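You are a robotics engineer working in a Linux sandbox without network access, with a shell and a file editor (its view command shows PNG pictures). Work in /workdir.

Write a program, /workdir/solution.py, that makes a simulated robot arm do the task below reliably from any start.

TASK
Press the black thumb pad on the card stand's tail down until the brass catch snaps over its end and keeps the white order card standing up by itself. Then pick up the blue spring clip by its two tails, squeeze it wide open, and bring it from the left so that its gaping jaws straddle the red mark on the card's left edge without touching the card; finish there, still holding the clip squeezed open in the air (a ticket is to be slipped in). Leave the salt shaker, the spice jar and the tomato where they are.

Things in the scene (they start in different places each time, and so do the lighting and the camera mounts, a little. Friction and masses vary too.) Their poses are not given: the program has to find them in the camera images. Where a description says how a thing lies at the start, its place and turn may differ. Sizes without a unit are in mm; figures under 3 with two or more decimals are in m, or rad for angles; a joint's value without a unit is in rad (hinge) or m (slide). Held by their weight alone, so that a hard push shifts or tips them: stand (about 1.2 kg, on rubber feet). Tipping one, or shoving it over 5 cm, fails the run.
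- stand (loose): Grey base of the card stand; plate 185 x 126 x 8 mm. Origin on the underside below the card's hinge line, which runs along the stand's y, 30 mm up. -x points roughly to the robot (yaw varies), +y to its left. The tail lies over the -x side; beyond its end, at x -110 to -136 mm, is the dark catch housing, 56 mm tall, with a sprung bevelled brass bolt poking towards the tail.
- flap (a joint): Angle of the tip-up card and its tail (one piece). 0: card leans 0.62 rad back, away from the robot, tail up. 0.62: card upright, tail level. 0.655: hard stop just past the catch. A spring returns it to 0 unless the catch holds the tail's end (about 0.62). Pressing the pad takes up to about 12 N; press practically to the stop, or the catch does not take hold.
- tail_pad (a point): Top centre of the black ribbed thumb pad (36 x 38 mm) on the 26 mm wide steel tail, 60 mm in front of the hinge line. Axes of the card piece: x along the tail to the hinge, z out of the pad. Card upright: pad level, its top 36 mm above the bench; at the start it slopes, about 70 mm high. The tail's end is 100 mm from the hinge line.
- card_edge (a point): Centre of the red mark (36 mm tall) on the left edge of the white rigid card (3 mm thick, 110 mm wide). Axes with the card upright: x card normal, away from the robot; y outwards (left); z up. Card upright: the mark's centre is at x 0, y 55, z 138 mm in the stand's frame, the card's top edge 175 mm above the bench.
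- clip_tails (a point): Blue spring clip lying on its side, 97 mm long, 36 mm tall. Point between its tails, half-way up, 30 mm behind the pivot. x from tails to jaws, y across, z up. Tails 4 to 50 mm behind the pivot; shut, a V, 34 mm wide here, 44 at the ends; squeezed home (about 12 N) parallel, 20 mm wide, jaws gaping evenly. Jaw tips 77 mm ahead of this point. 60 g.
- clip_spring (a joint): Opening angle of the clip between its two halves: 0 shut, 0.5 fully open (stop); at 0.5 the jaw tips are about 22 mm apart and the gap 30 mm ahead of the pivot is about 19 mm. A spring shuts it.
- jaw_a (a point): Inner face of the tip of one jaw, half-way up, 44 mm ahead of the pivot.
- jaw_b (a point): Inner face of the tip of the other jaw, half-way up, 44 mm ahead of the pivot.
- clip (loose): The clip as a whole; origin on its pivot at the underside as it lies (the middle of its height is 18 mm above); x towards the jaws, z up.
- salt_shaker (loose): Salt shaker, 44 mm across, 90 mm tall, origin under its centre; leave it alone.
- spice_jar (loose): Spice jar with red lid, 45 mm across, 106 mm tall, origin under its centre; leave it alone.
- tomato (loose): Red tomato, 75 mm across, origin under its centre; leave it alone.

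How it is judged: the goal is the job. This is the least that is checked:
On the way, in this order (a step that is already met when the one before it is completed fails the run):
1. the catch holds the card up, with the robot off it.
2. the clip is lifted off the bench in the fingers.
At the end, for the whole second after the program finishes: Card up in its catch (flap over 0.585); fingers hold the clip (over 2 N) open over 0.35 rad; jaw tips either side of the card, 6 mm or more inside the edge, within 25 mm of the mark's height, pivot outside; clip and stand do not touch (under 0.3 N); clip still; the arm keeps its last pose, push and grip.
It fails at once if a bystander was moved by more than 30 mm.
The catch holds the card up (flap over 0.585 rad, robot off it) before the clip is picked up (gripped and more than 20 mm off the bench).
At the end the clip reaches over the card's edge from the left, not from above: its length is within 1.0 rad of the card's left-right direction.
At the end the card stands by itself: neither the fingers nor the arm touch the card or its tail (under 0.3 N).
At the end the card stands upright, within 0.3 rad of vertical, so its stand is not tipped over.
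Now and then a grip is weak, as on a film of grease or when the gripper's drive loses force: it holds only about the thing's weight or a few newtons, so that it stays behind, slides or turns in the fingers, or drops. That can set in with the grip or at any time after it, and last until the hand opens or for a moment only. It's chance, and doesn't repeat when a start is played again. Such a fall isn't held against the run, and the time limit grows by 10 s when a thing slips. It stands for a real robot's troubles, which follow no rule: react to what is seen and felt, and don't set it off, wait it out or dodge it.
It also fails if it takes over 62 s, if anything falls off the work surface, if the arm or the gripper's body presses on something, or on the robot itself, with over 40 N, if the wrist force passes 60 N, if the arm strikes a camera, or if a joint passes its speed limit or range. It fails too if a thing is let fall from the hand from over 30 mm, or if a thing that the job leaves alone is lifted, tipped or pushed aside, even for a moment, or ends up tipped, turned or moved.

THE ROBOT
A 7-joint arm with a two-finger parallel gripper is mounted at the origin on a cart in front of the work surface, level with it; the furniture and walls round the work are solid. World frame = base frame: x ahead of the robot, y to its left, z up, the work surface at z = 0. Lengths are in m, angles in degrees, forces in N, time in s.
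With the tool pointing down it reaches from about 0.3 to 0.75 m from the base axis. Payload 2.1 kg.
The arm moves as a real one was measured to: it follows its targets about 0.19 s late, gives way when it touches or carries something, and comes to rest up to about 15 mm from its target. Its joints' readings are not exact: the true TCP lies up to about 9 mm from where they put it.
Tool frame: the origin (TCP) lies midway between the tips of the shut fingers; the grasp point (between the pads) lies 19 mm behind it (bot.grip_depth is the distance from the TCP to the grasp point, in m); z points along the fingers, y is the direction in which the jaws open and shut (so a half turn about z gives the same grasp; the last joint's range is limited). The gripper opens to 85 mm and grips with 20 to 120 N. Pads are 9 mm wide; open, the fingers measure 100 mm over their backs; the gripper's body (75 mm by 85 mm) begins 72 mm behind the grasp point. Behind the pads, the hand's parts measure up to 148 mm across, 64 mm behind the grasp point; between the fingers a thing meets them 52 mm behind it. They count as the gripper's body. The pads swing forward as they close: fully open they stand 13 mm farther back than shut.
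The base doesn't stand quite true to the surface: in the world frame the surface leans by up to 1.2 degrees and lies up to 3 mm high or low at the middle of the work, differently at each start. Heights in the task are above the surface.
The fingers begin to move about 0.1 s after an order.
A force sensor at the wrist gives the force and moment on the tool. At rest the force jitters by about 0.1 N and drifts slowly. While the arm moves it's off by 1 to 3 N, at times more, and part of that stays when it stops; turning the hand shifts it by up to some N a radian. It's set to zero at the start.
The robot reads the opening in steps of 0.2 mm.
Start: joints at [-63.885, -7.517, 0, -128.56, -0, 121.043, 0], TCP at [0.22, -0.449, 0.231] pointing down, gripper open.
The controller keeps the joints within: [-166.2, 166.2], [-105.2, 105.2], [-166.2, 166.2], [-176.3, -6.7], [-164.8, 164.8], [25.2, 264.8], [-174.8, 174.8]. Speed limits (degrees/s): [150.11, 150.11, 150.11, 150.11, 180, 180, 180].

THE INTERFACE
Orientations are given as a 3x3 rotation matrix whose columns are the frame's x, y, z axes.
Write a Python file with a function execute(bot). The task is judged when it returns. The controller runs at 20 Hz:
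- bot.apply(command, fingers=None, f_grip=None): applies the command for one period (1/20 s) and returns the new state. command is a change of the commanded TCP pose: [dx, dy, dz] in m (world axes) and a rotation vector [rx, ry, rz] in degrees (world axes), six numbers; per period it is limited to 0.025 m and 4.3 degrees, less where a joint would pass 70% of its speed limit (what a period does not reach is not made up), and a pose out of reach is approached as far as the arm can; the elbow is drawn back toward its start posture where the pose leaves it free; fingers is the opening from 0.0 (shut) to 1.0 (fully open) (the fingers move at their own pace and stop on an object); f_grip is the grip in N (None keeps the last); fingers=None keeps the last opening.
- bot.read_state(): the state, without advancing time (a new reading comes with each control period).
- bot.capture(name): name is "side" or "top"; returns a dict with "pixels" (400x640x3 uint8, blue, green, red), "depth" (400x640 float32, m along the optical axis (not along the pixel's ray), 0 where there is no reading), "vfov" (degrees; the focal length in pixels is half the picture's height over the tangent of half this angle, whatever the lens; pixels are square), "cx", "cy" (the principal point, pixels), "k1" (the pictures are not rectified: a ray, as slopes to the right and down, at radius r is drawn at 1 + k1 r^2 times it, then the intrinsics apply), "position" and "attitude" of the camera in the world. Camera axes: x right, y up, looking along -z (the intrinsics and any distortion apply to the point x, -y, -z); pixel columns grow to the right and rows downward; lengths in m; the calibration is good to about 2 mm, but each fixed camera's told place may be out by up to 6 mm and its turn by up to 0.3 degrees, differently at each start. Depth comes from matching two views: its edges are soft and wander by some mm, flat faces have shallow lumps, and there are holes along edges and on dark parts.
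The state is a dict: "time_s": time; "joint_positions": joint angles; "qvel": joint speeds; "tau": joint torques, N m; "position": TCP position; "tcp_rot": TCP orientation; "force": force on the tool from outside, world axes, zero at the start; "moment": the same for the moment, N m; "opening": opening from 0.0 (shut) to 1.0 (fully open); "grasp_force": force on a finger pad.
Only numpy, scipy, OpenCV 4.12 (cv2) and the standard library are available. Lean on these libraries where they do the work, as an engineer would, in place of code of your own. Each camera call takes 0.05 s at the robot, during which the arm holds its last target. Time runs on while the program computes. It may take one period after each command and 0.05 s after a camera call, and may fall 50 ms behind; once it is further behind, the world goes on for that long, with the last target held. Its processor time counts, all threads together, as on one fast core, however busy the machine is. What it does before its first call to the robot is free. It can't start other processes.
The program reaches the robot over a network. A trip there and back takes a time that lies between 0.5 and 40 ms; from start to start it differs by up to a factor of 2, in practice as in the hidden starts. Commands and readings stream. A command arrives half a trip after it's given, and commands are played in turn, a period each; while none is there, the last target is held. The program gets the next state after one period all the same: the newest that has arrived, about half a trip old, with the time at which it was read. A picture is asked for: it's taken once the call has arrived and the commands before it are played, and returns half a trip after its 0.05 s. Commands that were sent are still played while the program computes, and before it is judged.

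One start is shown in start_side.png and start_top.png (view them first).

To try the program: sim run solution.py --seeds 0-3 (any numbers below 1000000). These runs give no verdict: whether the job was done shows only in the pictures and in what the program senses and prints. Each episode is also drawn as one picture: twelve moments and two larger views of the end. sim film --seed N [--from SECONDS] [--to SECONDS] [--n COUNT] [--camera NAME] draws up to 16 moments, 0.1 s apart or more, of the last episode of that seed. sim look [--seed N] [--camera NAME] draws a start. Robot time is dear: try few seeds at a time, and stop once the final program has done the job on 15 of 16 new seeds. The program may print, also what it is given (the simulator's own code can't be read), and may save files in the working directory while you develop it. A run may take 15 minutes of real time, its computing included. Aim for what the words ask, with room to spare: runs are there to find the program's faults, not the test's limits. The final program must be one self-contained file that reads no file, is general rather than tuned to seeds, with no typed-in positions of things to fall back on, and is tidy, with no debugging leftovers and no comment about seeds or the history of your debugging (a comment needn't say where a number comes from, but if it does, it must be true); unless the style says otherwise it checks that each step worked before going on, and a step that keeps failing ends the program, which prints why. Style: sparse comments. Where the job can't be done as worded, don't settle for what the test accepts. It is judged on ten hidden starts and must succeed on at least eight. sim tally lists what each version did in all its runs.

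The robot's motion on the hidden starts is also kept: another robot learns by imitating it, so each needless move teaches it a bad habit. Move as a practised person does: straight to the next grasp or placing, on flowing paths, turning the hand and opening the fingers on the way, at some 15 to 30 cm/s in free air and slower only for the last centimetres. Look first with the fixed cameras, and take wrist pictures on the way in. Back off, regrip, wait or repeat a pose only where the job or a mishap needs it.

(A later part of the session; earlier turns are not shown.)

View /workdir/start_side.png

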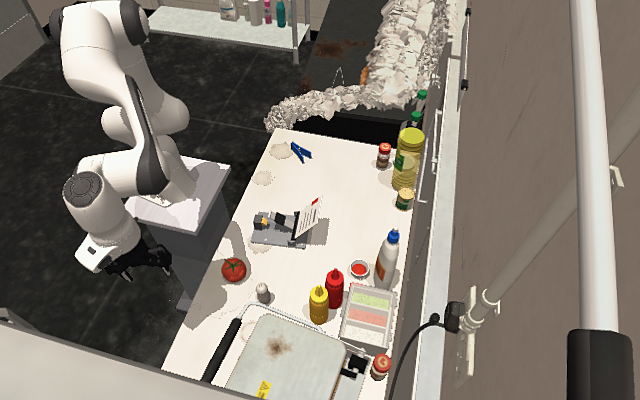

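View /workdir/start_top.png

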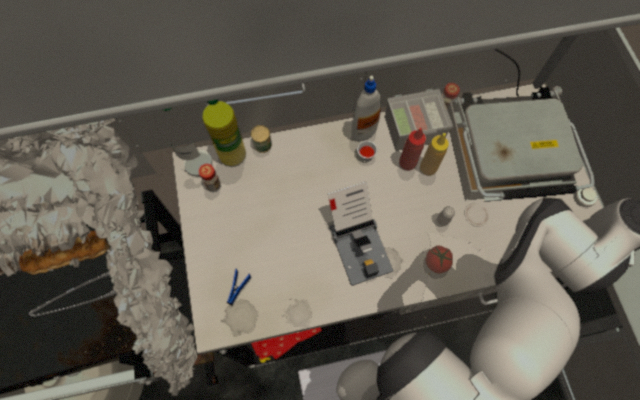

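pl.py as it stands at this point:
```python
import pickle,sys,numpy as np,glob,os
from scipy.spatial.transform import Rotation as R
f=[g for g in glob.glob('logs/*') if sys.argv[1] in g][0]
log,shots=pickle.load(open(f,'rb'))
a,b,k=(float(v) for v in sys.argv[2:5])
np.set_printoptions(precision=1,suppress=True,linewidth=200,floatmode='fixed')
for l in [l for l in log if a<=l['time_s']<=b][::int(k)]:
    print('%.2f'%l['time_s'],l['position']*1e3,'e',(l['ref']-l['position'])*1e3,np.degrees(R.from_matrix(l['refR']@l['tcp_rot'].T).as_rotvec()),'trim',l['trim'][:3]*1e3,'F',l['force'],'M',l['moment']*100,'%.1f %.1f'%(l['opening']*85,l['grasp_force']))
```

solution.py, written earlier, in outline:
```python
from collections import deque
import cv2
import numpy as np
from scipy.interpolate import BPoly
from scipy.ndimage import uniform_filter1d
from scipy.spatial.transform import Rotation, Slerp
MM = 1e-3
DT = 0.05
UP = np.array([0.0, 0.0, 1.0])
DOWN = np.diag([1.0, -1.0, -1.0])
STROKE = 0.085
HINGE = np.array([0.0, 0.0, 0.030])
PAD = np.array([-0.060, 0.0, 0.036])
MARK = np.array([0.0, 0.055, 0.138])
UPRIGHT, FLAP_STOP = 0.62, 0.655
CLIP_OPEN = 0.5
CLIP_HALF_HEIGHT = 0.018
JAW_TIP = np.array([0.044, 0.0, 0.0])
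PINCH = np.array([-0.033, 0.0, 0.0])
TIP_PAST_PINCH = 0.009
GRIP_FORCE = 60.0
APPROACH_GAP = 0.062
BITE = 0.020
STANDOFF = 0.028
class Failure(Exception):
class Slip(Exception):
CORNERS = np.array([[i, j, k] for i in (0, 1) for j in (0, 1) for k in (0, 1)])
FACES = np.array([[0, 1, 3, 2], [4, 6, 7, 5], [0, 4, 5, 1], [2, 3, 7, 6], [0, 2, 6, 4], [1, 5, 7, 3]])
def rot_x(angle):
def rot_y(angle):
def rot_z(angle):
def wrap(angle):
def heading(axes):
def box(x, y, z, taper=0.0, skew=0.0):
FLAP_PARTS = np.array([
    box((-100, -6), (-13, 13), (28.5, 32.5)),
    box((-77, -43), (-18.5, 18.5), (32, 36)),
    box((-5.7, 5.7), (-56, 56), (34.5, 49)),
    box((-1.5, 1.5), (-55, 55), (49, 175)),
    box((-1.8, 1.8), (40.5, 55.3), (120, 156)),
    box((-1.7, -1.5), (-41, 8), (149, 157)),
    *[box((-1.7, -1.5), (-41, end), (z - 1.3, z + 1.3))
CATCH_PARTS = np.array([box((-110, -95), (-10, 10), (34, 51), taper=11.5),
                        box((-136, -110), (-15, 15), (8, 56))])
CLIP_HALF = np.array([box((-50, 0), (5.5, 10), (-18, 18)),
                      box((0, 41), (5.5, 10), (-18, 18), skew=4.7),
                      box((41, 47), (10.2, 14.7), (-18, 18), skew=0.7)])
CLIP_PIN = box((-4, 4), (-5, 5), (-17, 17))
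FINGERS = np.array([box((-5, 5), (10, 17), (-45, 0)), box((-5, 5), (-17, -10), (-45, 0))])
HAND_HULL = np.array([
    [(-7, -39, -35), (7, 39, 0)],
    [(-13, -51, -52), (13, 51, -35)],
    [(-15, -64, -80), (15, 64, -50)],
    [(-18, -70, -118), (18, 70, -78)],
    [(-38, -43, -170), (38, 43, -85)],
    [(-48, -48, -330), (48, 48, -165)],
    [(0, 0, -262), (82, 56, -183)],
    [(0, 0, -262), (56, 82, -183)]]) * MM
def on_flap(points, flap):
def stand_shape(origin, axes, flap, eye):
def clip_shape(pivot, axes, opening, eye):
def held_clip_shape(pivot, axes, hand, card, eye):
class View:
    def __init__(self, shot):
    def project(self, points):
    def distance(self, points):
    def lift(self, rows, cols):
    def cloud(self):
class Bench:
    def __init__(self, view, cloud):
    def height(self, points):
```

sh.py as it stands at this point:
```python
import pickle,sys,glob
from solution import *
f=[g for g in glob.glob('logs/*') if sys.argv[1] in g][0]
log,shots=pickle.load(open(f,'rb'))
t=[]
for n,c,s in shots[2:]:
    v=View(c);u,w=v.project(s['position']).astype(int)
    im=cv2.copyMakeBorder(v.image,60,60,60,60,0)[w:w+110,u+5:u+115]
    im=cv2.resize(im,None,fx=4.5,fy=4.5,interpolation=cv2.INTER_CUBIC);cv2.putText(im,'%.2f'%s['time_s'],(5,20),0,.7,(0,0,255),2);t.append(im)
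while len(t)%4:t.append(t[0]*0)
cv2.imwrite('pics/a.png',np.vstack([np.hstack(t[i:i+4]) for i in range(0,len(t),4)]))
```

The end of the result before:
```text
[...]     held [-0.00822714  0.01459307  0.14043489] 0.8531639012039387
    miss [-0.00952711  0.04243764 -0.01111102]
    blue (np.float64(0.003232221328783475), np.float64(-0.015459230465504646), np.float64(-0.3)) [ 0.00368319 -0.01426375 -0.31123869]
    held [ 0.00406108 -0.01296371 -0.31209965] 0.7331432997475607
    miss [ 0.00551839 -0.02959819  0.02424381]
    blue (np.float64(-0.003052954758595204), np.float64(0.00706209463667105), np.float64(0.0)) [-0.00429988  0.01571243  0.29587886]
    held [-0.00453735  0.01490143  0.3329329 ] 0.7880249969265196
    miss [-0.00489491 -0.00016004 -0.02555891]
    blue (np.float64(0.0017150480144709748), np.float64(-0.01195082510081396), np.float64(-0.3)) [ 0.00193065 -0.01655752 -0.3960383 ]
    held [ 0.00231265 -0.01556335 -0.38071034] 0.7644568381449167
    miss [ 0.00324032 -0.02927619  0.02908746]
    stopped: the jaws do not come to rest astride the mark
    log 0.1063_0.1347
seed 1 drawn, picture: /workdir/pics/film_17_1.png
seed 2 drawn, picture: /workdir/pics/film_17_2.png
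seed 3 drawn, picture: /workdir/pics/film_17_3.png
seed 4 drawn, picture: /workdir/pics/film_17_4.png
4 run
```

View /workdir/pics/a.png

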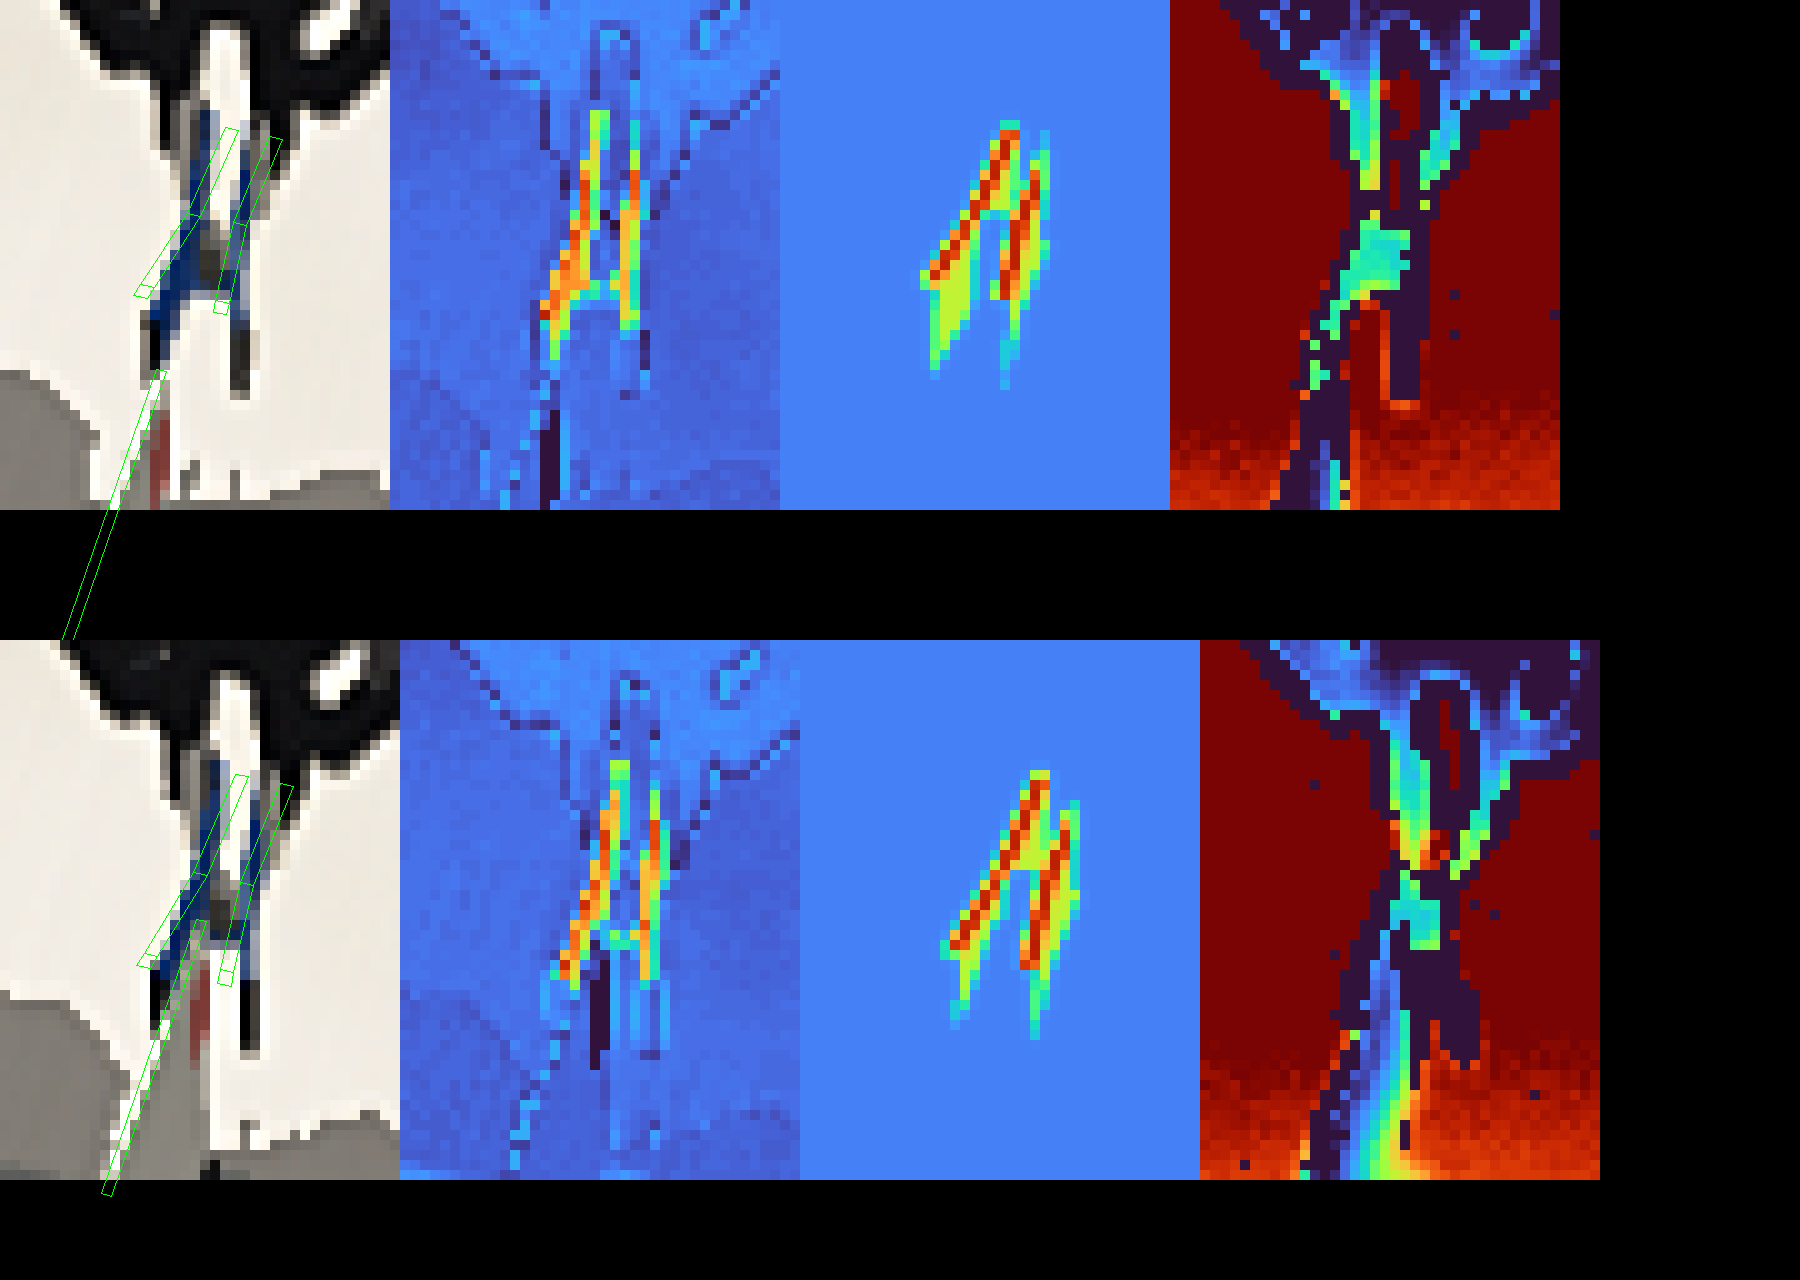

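```bash
cd /workdir; cat > sh2.py <<'E'
import pickle,sys,glob
from solution import *
t=[]
for key in sys.argv[1:]:
  f=[g for g in glob.glob('logs/*') if key in g][0]
  log,shots=pickle.load(open(f,'rb'))
  for n,c,s in [q for q in shots[3:] if q[0]=='side'][:2]:
    v=View(c);u,w=v.project(s['position']).astype(int)
    im=v.image[w-25:w+85,u-50:u+30]
    im=cv2.resize(im,None,fx=6,fy=6,interpolation=cv2.INTER_CUBIC);cv2.putText(im,'%.2f'%s['time_s'],(5,20),0,.7,(0,0,255),2);t.append(im)
while len(t)%4:t.append(t[0]*0)
cv2.imwrite('pics/a.png',np.vstack([np.hstack(t[i:i+4]) for i in range(0,len(t),4)]))
E
python3 sh2.py 0.1105 0.0703 0.0638 0.1063; python3 pl.py 0.1063 2.5 13.5 2
```

View /workdir/pics/a.png

```text
2.53 [ 517.4 -126.9  159.6] e [ 24.7  10.5 -29.1] [ 0.3  0.1 -0.7] trim [ 4.2  5.0 -1.1] F [ 1.3 -0.7  0.5] M [13.8 34.1  4.8] 0.0 0.0
2.63 [ 529.9 -116.8  144.3] e [ 17.1   4.6 -28.8] [ 0.4  0.1 -0.9] trim [ 5.4  4.7 -1.7] F [ 2.1 -0.8  1.1] M [11.6 30.0  2.8] 0.0 0.0
2.73 [ 539.8 -110.0  128.2] e [  9.6  -0.5 -25.0] [ 0.3  0.0 -0.9] trim [ 6.6  4.2 -2.6] F [ 3.3 -0.6  0.5] M [11.7 30.5  3.0] 0.0 0.0
2.83 [ 546.1 -106.4  111.9] e [  4.3  -3.7 -17.1] [ 0.1 -0.1 -0.8] trim [ 7.5  3.3 -3.7] F [ 3.6 -0.4  0.0] M [11.9 28.7  2.9] 0.0 0.0
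2.93 [ 548.8 -106.2   97.3] e [ 1.7 -4.0 -9.4] [-0.2 -0.2 -0.6] trim [ 8.0  2.1 -4.1] F [ 2.0 -0.0  0.2] M [ 9.7 33.2  2.3] 0.0 0.0
3.03 [ 549.7 -108.0   86.5] e [ 0.8 -2.2 -5.6] [-0.3 -0.3 -0.6] trim [ 8.3  1.0 -4.1] F [ 1.3 -0.9  0.5] M [17.5 39.2  4.2] -0.0 1.2
3.13 [ 547.7 -108.0   81.2] e [ 2.6 -2.2 -7.3] [-0.3 -0.8 -0.6] trim [ 8.7  0.4 -4.1] F [-6.8  2.6  9.3] M [ 84.9 224.0  11.5] -0.0 5.7
3.23 [ 546.7 -107.8   79.5] e [  3.5  -2.5 -12.3] [-0.1 -1.0 -0.6] trim [ 9.7 -0.3 -4.1] F [-7.2  2.0  9.6] M [ 84.9 243.8   8.1] -0.0 5.9
3.33 [ 545.9 -107.7   77.0] e [  3.4  -2.4 -16.3] [ 0.0 -1.2 -0.6] trim [10.9 -1.1 -4.1] F [-6.2  1.6  9.5] M [ 78.4 231.9   7.7] -0.0 5.4
3.43 [ 545.7 -108.0   72.2] e [  0.8  -1.5 -18.1] [ 0.1 -1.2 -0.6] trim [12.2 -1.8 -4.1] F [-5.1  1.2  8.0] M [ 77.9 219.1   7.1] -0.0 4.8
3.53 [ 545.4 -108.4   64.9] e [ -2.7  -0.4 -17.8] [ 0.0 -1.2 -0.6] trim [13.4 -2.4 -4.1] F [-5.3  2.0  6.9] M [ 78.4 208.7   7.6] -0.0 4.2
3.63 [ 544.5 -108.6   56.1] e [ -5.7   0.6 -15.9] [-0.1 -1.3 -0.6] trim [14.0 -2.8 -4.1] F [-4.6  2.0  5.4] M [ 77.0 194.1   9.4] -0.0 3.6
3.73 [ 543.3 -108.4   50.2] e [ -7.2   1.0 -15.5] [-0.0 -1.1 -0.6] trim [13.8 -2.9 -4.1] F [-8.9  2.3 17.7] M [ 88.9 242.8   9.2] -0.0 10.2
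3.83 [ 543.0 -108.3   49.3] e [ -7.4   1.0 -18.6] [ 0.1 -0.5 -0.6] trim [12.7 -2.8 -4.1] F [-8.3  2.1 17.9] M [ 71.9 203.3   8.9] -0.0 10.0
3.93 [ 542.7 -108.3   48.7] e [ -7.4   0.9 -21.9] [ 0.3  0.0 -0.6] trim [10.4 -2.5 -4.1] F [-7.0  1.9 18.2] M [ 67.3 160.9  10.5] -0.0 10.1
4.03 [ 542.6 -108.2   48.3] e [ -7.4   0.9 -25.5] [ 0.4  0.6 -0.6] trim [ 7.9 -2.2 -4.1] F [-7.6  1.9 19.9] M [ 69.4 152.3  10.8] -0.0 11.1
4.13 [ 541.9 -108.1   46.3] e [ -6.8   0.8 -28.1] [ 0.4  1.0 -0.6] trim [ 5.4 -1.9 -4.1] F [ 1.0 -0.4  7.0] M [36.2 11.1 11.9] -0.0 3.3
4.23 [ 541.0 -108.0   38.3] e [ -6.6   0.7 -27.1] [ 0.3  1.1 -0.6] trim [ 3.3 -1.7 -4.1] F [ 0.5 -0.2 13.5] M [ 24.5 -39.6  12.9] -0.0 8.1
4.33 [ 541.1 -108.0   37.4] e [ -6.8   0.8 -28.8] [ 0.4  1.8 -0.6] trim [ 1.3 -1.4 -4.1] F [-6.0  2.0 22.1] M [49.5 73.7  9.6] -0.0 11.7
4.43 [ 541.0 -108.0   37.6] e [0.0 0.0 1.7] [ 0.1  0.2 -0.0] trim [ 0.1 -1.3 -4.1] F [-4.2  1.1 21.3] M [44.4 32.1 12.5] -0.0 11.2
4.53 [ 541.4 -107.9   38.5] e [-0.3  0.1  7.5] [ 0.1  0.6 -0.1] trim [ 0.1 -1.3 -4.0] F [-3.9  0.2 13.1] M [22.9 82.3  2.7] -0.0 7.5
4.63 [ 541.5 -107.8   40.1] e [-0.5  3.0 19.1] [ 0.1  0.7 -0.0] trim [-0.1 -1.3 -4.2] F [-0.6 -0.8  3.9] M [11.2 87.9 -1.5] -0.0 2.3
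4.73 [ 541.7 -107.7   42.9] e [-0.5 15.4 32.2] [0.0 0.7 0.0] trim [-0.1 -1.3 -3.6] F [ 2.1 -2.4  0.0] M [-3.5 52.0 -2.1] -0.0 0.2
4.83 [ 542.3 -104.4   50.2] e [-0.8 34.6 37.8] [0.0 0.6 0.1] trim [-0.2 -1.2 -2.6] F [ 2.8 -2.2  0.2] M [-1.8 46.7 -3.6] 0.0 0.0
4.93 [544.5 -93.2  63.6] e [-2.6 49.4 33.2] [ 0.3  1.3 -0.2] trim [-0.3 -0.8 -1.3] F [ 1.5 -3.1 -0.7] M [-6.0 41.7 -3.3] 0.0 0.0
5.03 [546.5 -70.7  79.8] e [-4.3 53.2 22.9] [0.4 2.4 0.0] trim [-0.6  0.0 -0.2] F [ 1.8 -2.4 -0.4] M [-7.7 35.4 -3.0] 0.0 0.0
5.13 [546.0 -38.6  93.9] e [-3.5 47.3 12.9] [0.5 3.5 0.3] trim [-0.9  0.9  0.6] F [3.1 0.1 0.7] M [ 4.7 34.8  1.8] 13.4 0.0
5.23 [543.0  -5.7 103.9] e [-0.2 40.6  5.5] [0.7 4.3 0.4] trim [-1.1  1.3  0.9] F [ 3.3 -0.8 -1.0] M [11.2 32.8  5.4] 28.3 0.0
5.39 [538.9  33.2 111.2] e [ 4.2 27.6 -0.4] [0.8 4.1 0.2] trim [-1.0  0.8  0.9] F [ 1.6 -0.3  0.8] M [17.0 25.4  5.5] 52.0 0.0
5.49 [537.1  45.7 112.7] e [ 6.3 41.2 -1.8] [1.1 4.9 0.7] trim [-0.7  0.2  0.7] F [ 2.6 -1.6 -0.4] M [ 6.1 26.9  2.4] 61.9 0.0
5.59 [536.7  57.9 112.9] e [ 7.0 55.1 -3.0] [1.2 5.2 1.2] trim [-0.3  0.6  0.5] F [ 3.2 -2.2  0.4] M [-12.6  22.9   1.6] 61.9 0.0
5.69 [538.2  80.4 113.1] e [ 5.8 59.0 -5.6] [1.1 5.0 1.1] trim [0.2 1.9 0.4] F [ 3.6 -3.7  1.1] M [-12.2  12.7   0.4] 61.9 0.0
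5.79 [540.1 112.0 112.9] e [ 4.1 53.8 -9.8] [0.9 4.5 0.7] trim [0.5 3.1 0.2] F [ 3.4 -2.0  2.4] M [1.0 4.1 3.3] 61.9 0.0
5.89 [540.9 145.0 110.7] e [  3.6  47.1 -14.7] [0.6 3.7 0.1] trim [ 0.7  3.9 -0.1] F [ 2.8 -2.2  0.2] M [2.5 1.7 4.6] 61.9 0.0
5.99 [540.9 175.1 105.5] e [  3.7  40.6 -19.9] [ 0.3  2.4 -0.4] trim [ 1.0  4.4 -0.5] F [ 3.6 -1.8  1.0] M [ 4.9 -2.5  4.0] 61.9 0.0
6.09 [541.1 201.3  96.7] e [  3.5  32.1 -24.9] [ 0.0  1.4 -0.7] trim [ 1.2  4.7 -0.9] F [ 3.7 -0.4  0.5] M [ 3.4 -5.8  4.2] 61.9 0.0
6.19 [540.2 223.5  84.5] e [  4.3  20.0 -27.6] [-0.4  0.6 -0.7] trim [ 1.6  4.9 -1.4] F [ 2.5 -0.1  0.8] M [ 5.7 -9.0  4.7] 61.9 0.0
6.29 [537.1 239.8  69.7] e [  7.2   8.0 -25.5] [-0.5 -0.5 -0.6] trim [ 2.3  5.1 -2.2] F [ 2.0 -0.7  0.4] M [ 5.8 -6.5  2.9] 61.9 0.0
6.39 [536.3 249.5  54.3] e [  7.9  -0.3 -19.0] [-0.5 -1.0 -0.4] trim [ 3.8  4.9 -3.2] F [ 3.7 -1.2 -0.1] M [ 5.6 -7.6  4.5] 61.9 0.0
6.49 [538.2 252.6  40.0] e [  5.9  -2.8 -11.7] [-0.5 -1.1 -0.3] trim [ 5.9  3.9 -4.1] F [ 3.2 -0.5 -0.6] M [ 3.7 -8.2  3.8] 61.9 0.0
6.59 [541.2 251.3  28.6] e [ 2.8 -1.3 -7.2] [-0.4 -1.0 -0.1] trim [ 7.4  2.9 -4.0] F [ 2.6 -1.1 -1.0] M [-0.3 -9.5  4.1] 61.9 0.0
6.69 [543.8 248.7  20.9] e [ 0.1  1.4 -5.3] [-0.3 -0.9  0.1] trim [ 8.1  2.6 -2.9] F [ 3.5 -2.0 -0.7] M [-4.2 -9.9  3.7] 61.9 0.0
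6.79 [545.1 247.6  16.3] e [-1.2  2.5 -4.0] [-0.3 -0.7  0.2] trim [ 8.1  3.2 -1.7] F [ 3.1 -1.7 -0.9] M [-6.9 -9.3  3.6] 61.9 0.0
6.89 [545.2 248.7  14.0] e [-1.3  1.3 -2.8] [-0.2 -0.6  0.0] trim [ 7.6  4.0 -1.2] F [ 3.5 -1.3  0.2] M [-3.1 -9.0  3.8] 61.9 0.0
6.99 [544.8 251.1  12.6] e [-0.9 -1.1 -1.4] [-0.1 -0.4 -0.2] trim [ 7.1  4.3 -1.5] F [ 4.0 -1.4  0.1] M [-0.4 -8.0  3.6] 61.9 0.0
7.09 [544.5 252.8  11.5] e [-0.6 -2.7 -0.3] [ 0.0 -0.2 -0.3] trim [ 6.8  3.7 -1.8] F [ 3.1 -1.4 -0.2] M [ 0.8 -6.7  3.2] 48.7 0.0
7.19 [544.9 252.4  10.7] e [-1.0 -2.3  0.5] [ 0.2 -0.1 -0.3] trim [ 6.6  2.6 -1.9] F [ 3.2 -1.5 -0.1] M [-0.7 -3.6  4.5] 33.6 0.0
7.29 [547.2 251.2  11.6] e [-3.3 -1.2 -0.4] [ 0.2  0.2 -0.2] trim [ 5.9  1.7 -1.9] F [ 3.0 -1.7  5.2] M [-0.1 24.8  6.9] 19.1 20.3
7.39 [548.1 249.9  12.1] e [-4.2  0.2 -0.9] [ 0.3  0.3 -0.1] trim [ 4.4  1.4 -1.9] F [ 2.6 -1.3  3.5] M [20.6 28.3  0.5] 16.8 58.9
7.49 [548.1 249.8  12.0] e [-4.2  0.1  3.4] [ 0.4  0.3 -0.2] trim [ 2.8  1.5 -2.2] F [ 3.1 -1.7  4.7] M [-4.8 15.9  0.5] 16.8 59.0
7.59 [548.2 249.9  12.1] e [-3.6 -1.2 13.1] [ 0.5  0.4 -0.2] trim [ 1.4  1.5 -2.5] F [ 3.7 -1.7  2.2] M [  0.5 -10.0   3.1] 16.8 58.8
7.69 [548.4 250.3  13.0] e [-1.1 -6.5 28.2] [ 0.4  0.4 -0.1] trim [ 0.5  1.5 -2.1] F [ 3.4 -1.2 -0.8] M [ 0.0 -6.5  3.2] 16.8 58.7
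7.79 [550.1 250.0  17.5] e [  3.1 -17.4  41.7] [0.3 0.6 2.1] trim [-0.0  1.4 -1.1] F [ 4.0 -1.3 -1.8] M [ 7.9 -7.1  2.8] 16.8 58.7
7.89 [553.2 245.0  30.2] e [  6.8 -25.2  42.4] [0.4 0.7 6.6] trim [-0.5  1.0  0.6] F [ 4.2 -0.0 -1.9] M [ 9.0 -3.5  3.3] 16.8 58.7
7.99 [558.1 234.5  50.2] e [  8.0 -26.6  31.8] [0.6 0.9 9.9] trim [-0.8  0.2  2.9] F [ 2.5  1.3 -1.3] M [10.4 -6.2  2.4] 16.8 58.7
8.09 [564.7 219.0  71.1] e [  7.2 -22.2  18.1] [ 0.6  1.1 11.8] trim [-1.0 -0.9  4.9] F [ 3.2 -2.8 -1.5] M [ 5.9 -6.0  3.8] 16.8 58.7
8.19 [571.2 201.0  87.6] e [  6.0 -15.0   7.5] [ 0.6  1.3 12.8] trim [-1.3 -1.5  5.6] F [ 3.9 -4.3  0.4] M [-2.3 -6.5  4.5] 16.8 58.7
8.29 [576.6 185.3  97.1] e [ 5.8 -9.7  3.1] [ 0.7  1.3 13.1] trim [-1.7 -1.1  5.1] F [ 5.0 -1.4  1.2] M [ -7.6 -10.2   3.9] 16.8 58.7
8.39 [580.2 174.6  99.8] e [ 7.3 -9.4  4.8] [ 0.7  1.2 13.1] trim [-2.0  0.1  4.3] F [ 3.4 -0.8 -1.1] M [ -4.2 -11.7   5.7] 16.8 58.7
8.49 [581.9 167.5 100.8] e [ 10.6 -12.8   7.8] [ 0.7  0.9 12.8] trim [-1.9  1.2  4.1] F [ 3.8  0.1 -1.1] M [ 0.3 -7.0  6.3] 16.8 58.7
8.59 [585.0 160.8 103.9] e [ 12.7 -16.9   8.4] [ 0.7  0.8 12.5] trim [-1.2  1.6  4.5] F [ 4.3 -1.1 -2.1] M [ 4.5 -4.4  6.4] 16.8 58.7
8.69 [590.6 151.4 109.4] e [ 12.3 -19.0   6.4] [ 0.7  0.7 12.2] trim [-0.3  1.3  5.0] F [ 6.4  0.7 -1.6] M [ 7.4 -8.5  6.9] 16.8 58.7
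8.79 [597.5 138.8 115.8] e [ 10.8 -18.6   3.4] [ 0.6  0.8 11.8] trim [0.5 1.0 5.0] F [ 6.5  1.0 -0.1] M [  3.5 -10.2   6.4] 16.8 58.7
8.89 [604.1 124.5 120.8] e [  9.8 -17.3   1.4] [ 0.6  0.8 11.0] trim [0.9 1.0 4.7] F [ 6.7  1.5 -0.1] M [ -0.4 -12.4   8.4] 16.8 58.7
8.99 [609.6 110.9 123.6] e [  9.6 -16.8   1.4] [0.5 0.7 9.4] trim [1.1 1.4 4.1] F [ 6.8  0.6 -0.8] M [ -1.2 -12.5   8.0] 16.8 58.7
9.09 [614.4  98.6 124.8] e [  9.9 -18.1   2.6] [0.5 0.6 7.1] trim [1.4 1.8 3.7] F [6.3 0.6 0.8] M [  1.7 -12.3   6.9] 16.8 58.7
9.19 [619.1  87.2 125.9] e [  9.5 -19.9   3.4] [0.4 0.4 4.1] trim [1.8 2.1 3.6] F [ 5.4  1.9 -0.5] M [  3.1 -11.8   7.8] 16.8 58.7
9.29 [624.1  75.7 127.8] e [  7.4 -19.9   2.8] [0.3 0.2 1.0] trim [2.2 2.0 3.7] F [ 7.5  1.9 -0.7] M [  4.4 -15.2   8.4] 16.8 58.7
9.39 [628.8  63.6 130.2] e [  3.9 -16.1   1.1] [ 0.2  0.2 -0.5] trim [2.7 1.5 3.8] F [ 7.0  2.0 -0.5] M [  2.8 -14.9   8.5] 16.8 58.7
9.49 [632.4  51.6 132.0] e [ 0.3 -9.1 -0.5] [ 0.1  0.2 -1.0] trim [3.0 1.0 3.7] F [ 7.2  1.7 -0.3] M [ -1.3 -16.5   8.6] 16.8 58.7
9.59 [634.2  42.1 132.6] e [-1.8 -1.5 -1.1] [ 0.1  0.2 -1.1] trim [2.9 1.1 3.3] F [6.3 0.8 0.1] M [ -6.1 -14.4   8.4] 16.8 58.7
9.69 [634.4  37.6 132.1] e [-1.9  2.8 -0.6] [ 0.0  0.1 -0.9] trim [2.2 2.2 2.8] F [ 6.8  0.8 -0.4] M [ -4.0 -14.3   6.7] 16.8 58.7
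9.79 [634.1  37.9 131.5] e [-1.7  2.5  0.0] [-0.1  0.0 -0.8] trim [1.5 3.6 2.7] F [ 6.7  1.1 -0.6] M [  0.1 -12.3   7.0] 16.8 58.7
9.99 [633.7  42.3 131.3] e [-0.6 -5.4  0.4] [-0.5  0.0 -1.0] trim [1.0 3.7 2.8] F [ 6.3  1.9 -0.2] M [  5.2 -14.1   7.9] 16.8 58.7
10.09 [633.6  42.0 131.2] e [  0.5 -10.2   0.8] [-1.6  0.2 -0.8] trim [0.5 3.0 2.8] F [ 6.1  2.1 -0.9] M [  7.5 -14.9   7.7] 16.8 58.7
10.19 [632.9  38.3 130.8] e [  1.9 -10.9   1.4] [-2.8  0.4 -0.3] trim [0.3 1.8 3.0] F [ 6.4  2.3 -0.6] M [  4.1 -16.5   7.2] 16.8 58.7
10.29 [632.0  33.1 130.9] e [ 3.6 -9.8  1.6] [-3.8  0.4  0.2] trim [0.7 0.4 3.4] F [ 6.0  1.5 -1.1] M [  3.3 -13.2   7.3] 16.8 58.7
10.39 [631.9  26.6 132.2] e [ 4.4 -7.6  0.5] [-4.2  0.4  0.0] trim [ 1.7 -0.6  3.8] F [ 6.3  2.0 -1.6] M [  3.4 -12.3   7.9] 16.8 58.6
10.49 [633.0  21.2 133.9] e [ 3.9 -7.0 -1.0] [-3.9  0.3 -0.5] trim [ 2.9 -0.9  3.7] F [ 5.9  1.1 -1.0] M [  8.4 -15.4   8.4] 16.8 58.6
10.59 [634.8  17.6 134.8] e [ 2.1 -9.6 -1.7] [-3.0  0.2 -0.7] trim [ 3.8 -0.9  3.2] F [ 6.1  1.6 -1.3] M [ 14.3 -14.5   9.2] 16.8 58.6
10.69 [636.5  14.9 134.1] e [ -0.5 -13.4  -0.9] [-1.6 -0.0 -0.9] trim [ 4.3 -1.4  2.6] F [ 6.4  2.1 -0.5] M [ 23.0 -18.4   9.1] 16.8 58.6
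10.79 [637.5  10.9 132.3] e [ -2.4 -14.5   1.0] [-0.8 -0.1 -0.9] trim [ 4.3 -2.8  2.4] F [ 6.8  2.5 -1.2] M [ 30.1 -19.5  11.0] 16.8 58.6
10.89 [637.3   3.1 130.9] e [ -3.2 -11.6   2.3] [-0.4 -0.2 -0.5] trim [ 4.0 -4.9  2.9] F [ 5.8  2.3 -1.1] M [ 26.4 -16.0   9.3] 16.8 58.6
10.99 [637.3  -6.1 131.0] e [-4.1 -7.2  2.3] [-0.0 -0.2  0.2] trim [ 3.2 -6.0  3.7] F [ 6.9  2.9 -1.1] M [ 21.0 -17.7   8.8] 16.8 58.6
11.09 [637.3 -13.5 131.1] e [-5.0 -4.7  2.2] [ 0.2 -0.2  0.7] trim [ 2.2 -5.7  4.4] F [ 6.7  1.6 -0.7] M [ 19.6 -16.3   9.6] 16.8 58.6
11.19 [637.2 -17.8 131.2] e [-5.7 -4.4  2.1] [ 0.3 -0.3  0.8] trim [ 0.9 -4.8  5.2] F [ 6.5  1.4 -1.1] M [ 22.6 -15.9  11.1] 16.8 58.6
11.29 [637.1 -20.3 131.5] e [-6.0 -3.8  1.9] [ 0.4 -0.3  0.7] trim [-0.8 -4.2  5.9] F [ 6.5  2.2 -1.0] M [ 23.4 -19.4   9.5] 16.8 58.6
11.39 [636.1 -22.3 132.0] e [-5.0 -2.0  1.3] [ 0.4 -0.4  0.5] trim [-2.9 -4.4  6.6] F [ 6.2  2.3 -1.2] M [ 27.0 -18.8  10.5] 16.8 58.6
11.49 [633.8 -24.3 132.8] e [-2.7  0.0  0.5] [ 0.5 -0.5  0.4] trim [-4.6 -4.8  7.1] F [ 7.2  2.2 -1.3] M [ 25.9 -19.6  11.7] 16.8 58.6
11.64 [630.3 -26.7 134.2] e [ 0.6  3.9 -1.0] [ 1.1 -0.7  0.3] trim [-5.0 -4.3  7.0] F [ 6.8  1.6 -1.3] M [ 22.4 -16.5  10.2] 16.8 58.6
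11.74 [629.3 -26.8 134.9] e [ 1.6  5.0 -1.8] [ 2.1 -0.9  0.2] trim [-4.5 -3.3  6.6] F [ 6.4  2.4 -0.7] M [ 26.7 -16.4   9.5] 16.8 58.6
11.84 [629.8 -26.1 134.7] e [ 1.0  5.2 -1.8] [ 3.0 -0.9 -0.0] trim [-3.9 -1.9  5.9] F [ 6.5  1.8 -0.7] M [ 25.3 -19.1  10.3] 16.8 58.7
11.94 [630.8 -23.8 133.6] e [-0.0  3.6 -0.7] [ 3.2 -0.9 -0.1] trim [-3.5 -0.4  5.4] F [6.6 1.8 0.1] M [ 25.2 -18.5   9.9] 16.8 58.7
12.04 [631.3 -21.8 132.1] e [-0.6  2.2  0.7] [ 3.0 -0.9 -0.1] trim [-3.6  0.4  5.3] F [ 6.6  1.7 -1.0] M [ 23.2 -16.6   9.0] 16.8 58.7
12.14 [631.3 -21.1 131.2] e [-0.7  2.1  1.5] [ 2.7 -0.8 -0.1] trim [-3.8  0.8  5.7] F [ 6.7  1.7 -0.9] M [ 16.4 -17.1   9.8] 16.8 58.7
12.24 [631.0 -21.3 131.5] e [-0.4  3.0  1.2] [ 2.5 -0.8 -0.1] trim [-4.0  1.4  6.4] F [ 6.9  2.4 -1.2] M [ 11.5 -15.9   8.2] 16.8 58.7
12.34 [630.7 -21.4 132.5] e [-0.2  3.6  0.1] [ 2.3 -0.7 -0.0] trim [-4.1  2.3  6.8] F [ 6.8  1.7 -0.2] M [  5.4 -15.5   8.1] 16.8 58.7
12.44 [630.4 -20.3 133.6] e [ 0.1  3.1 -1.0] [ 2.1 -0.6 -0.0] trim [-4.2  3.4  6.8] F [ 6.1  1.6 -0.7] M [  2.4 -15.5   8.1] 16.8 58.7
12.54 [630.1 -18.2 134.0] e [ 0.3  1.6 -1.5] [ 2.0 -0.6 -0.1] trim [-4.1  4.1  6.3] F [ 6.6  1.1 -0.7] M [ -0.5 -14.3   9.9] 16.8 58.7
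12.64 [629.9 -16.0 133.4] e [ 0.5  0.0 -1.0] [ 1.9 -0.6 -0.1] trim [-3.9  4.2  5.8] F [ 6.3  2.0 -0.5] M [ -0.3 -15.1   6.9] 16.8 58.7
12.74 [629.7 -14.8 132.3] e [ 0.6 -0.5  0.0] [ 1.8 -0.6 -0.1] trim [-3.7  3.8  5.5] F [ 5.9  2.0 -0.7] M [ -4.1 -14.0   8.4] 16.8 58.7
12.84 [629.7 -14.8 131.3] e [0.6 0.3 0.9] [ 1.8 -0.6 -0.1] trim [-3.4  3.2  5.7] F [ 6.6  1.7 -0.7] M [ -7.9 -13.1   6.4] 16.8 58.7
12.94 [629.9 -15.5 131.0] e [0.3 1.8 1.1] [ 1.7 -0.6 -0.1] trim [-3.1  3.0  6.1] F [ 6.1  1.1 -1.0] M [-12.7 -13.3   5.0] 16.8 58.7
13.04 [630.1 -15.6 131.4] e [-0.1  3.3  0.6] [ 1.6 -0.5 -0.1] trim [-3.0  3.4  6.6] F [ 6.7  1.2 -0.6] M [-18.0 -12.5   5.7] 16.8 58.7
13.14 [630.3 -14.5 132.1] e [-0.4  4.7 -0.4] [ 0.7 -0.3 -0.1] trim [-3.0  4.0  6.8] F [ 6.6  1.3 -0.9] M [-21.2 -12.6   6.2] 16.8 58.7
13.24 [630.1 -12.6 132.5] e [-0.4  3.4 -0.9] [-0.0 -0.1 -0.1] trim [-3.1  4.5  6.7] F [ 6.2  1.5 -0.7] M [-22.4  -9.8   5.3] 16.8 58.7
13.34 [629.8 -10.1 132.4] e [ 0.0  0.9 -0.7] [-0.3 -0.1 -0.1] trim [-3.1  5.1  6.5] F [ 5.4  1.9 -0.1] M [-20.9 -10.6   5.6] 16.8 58.7
```

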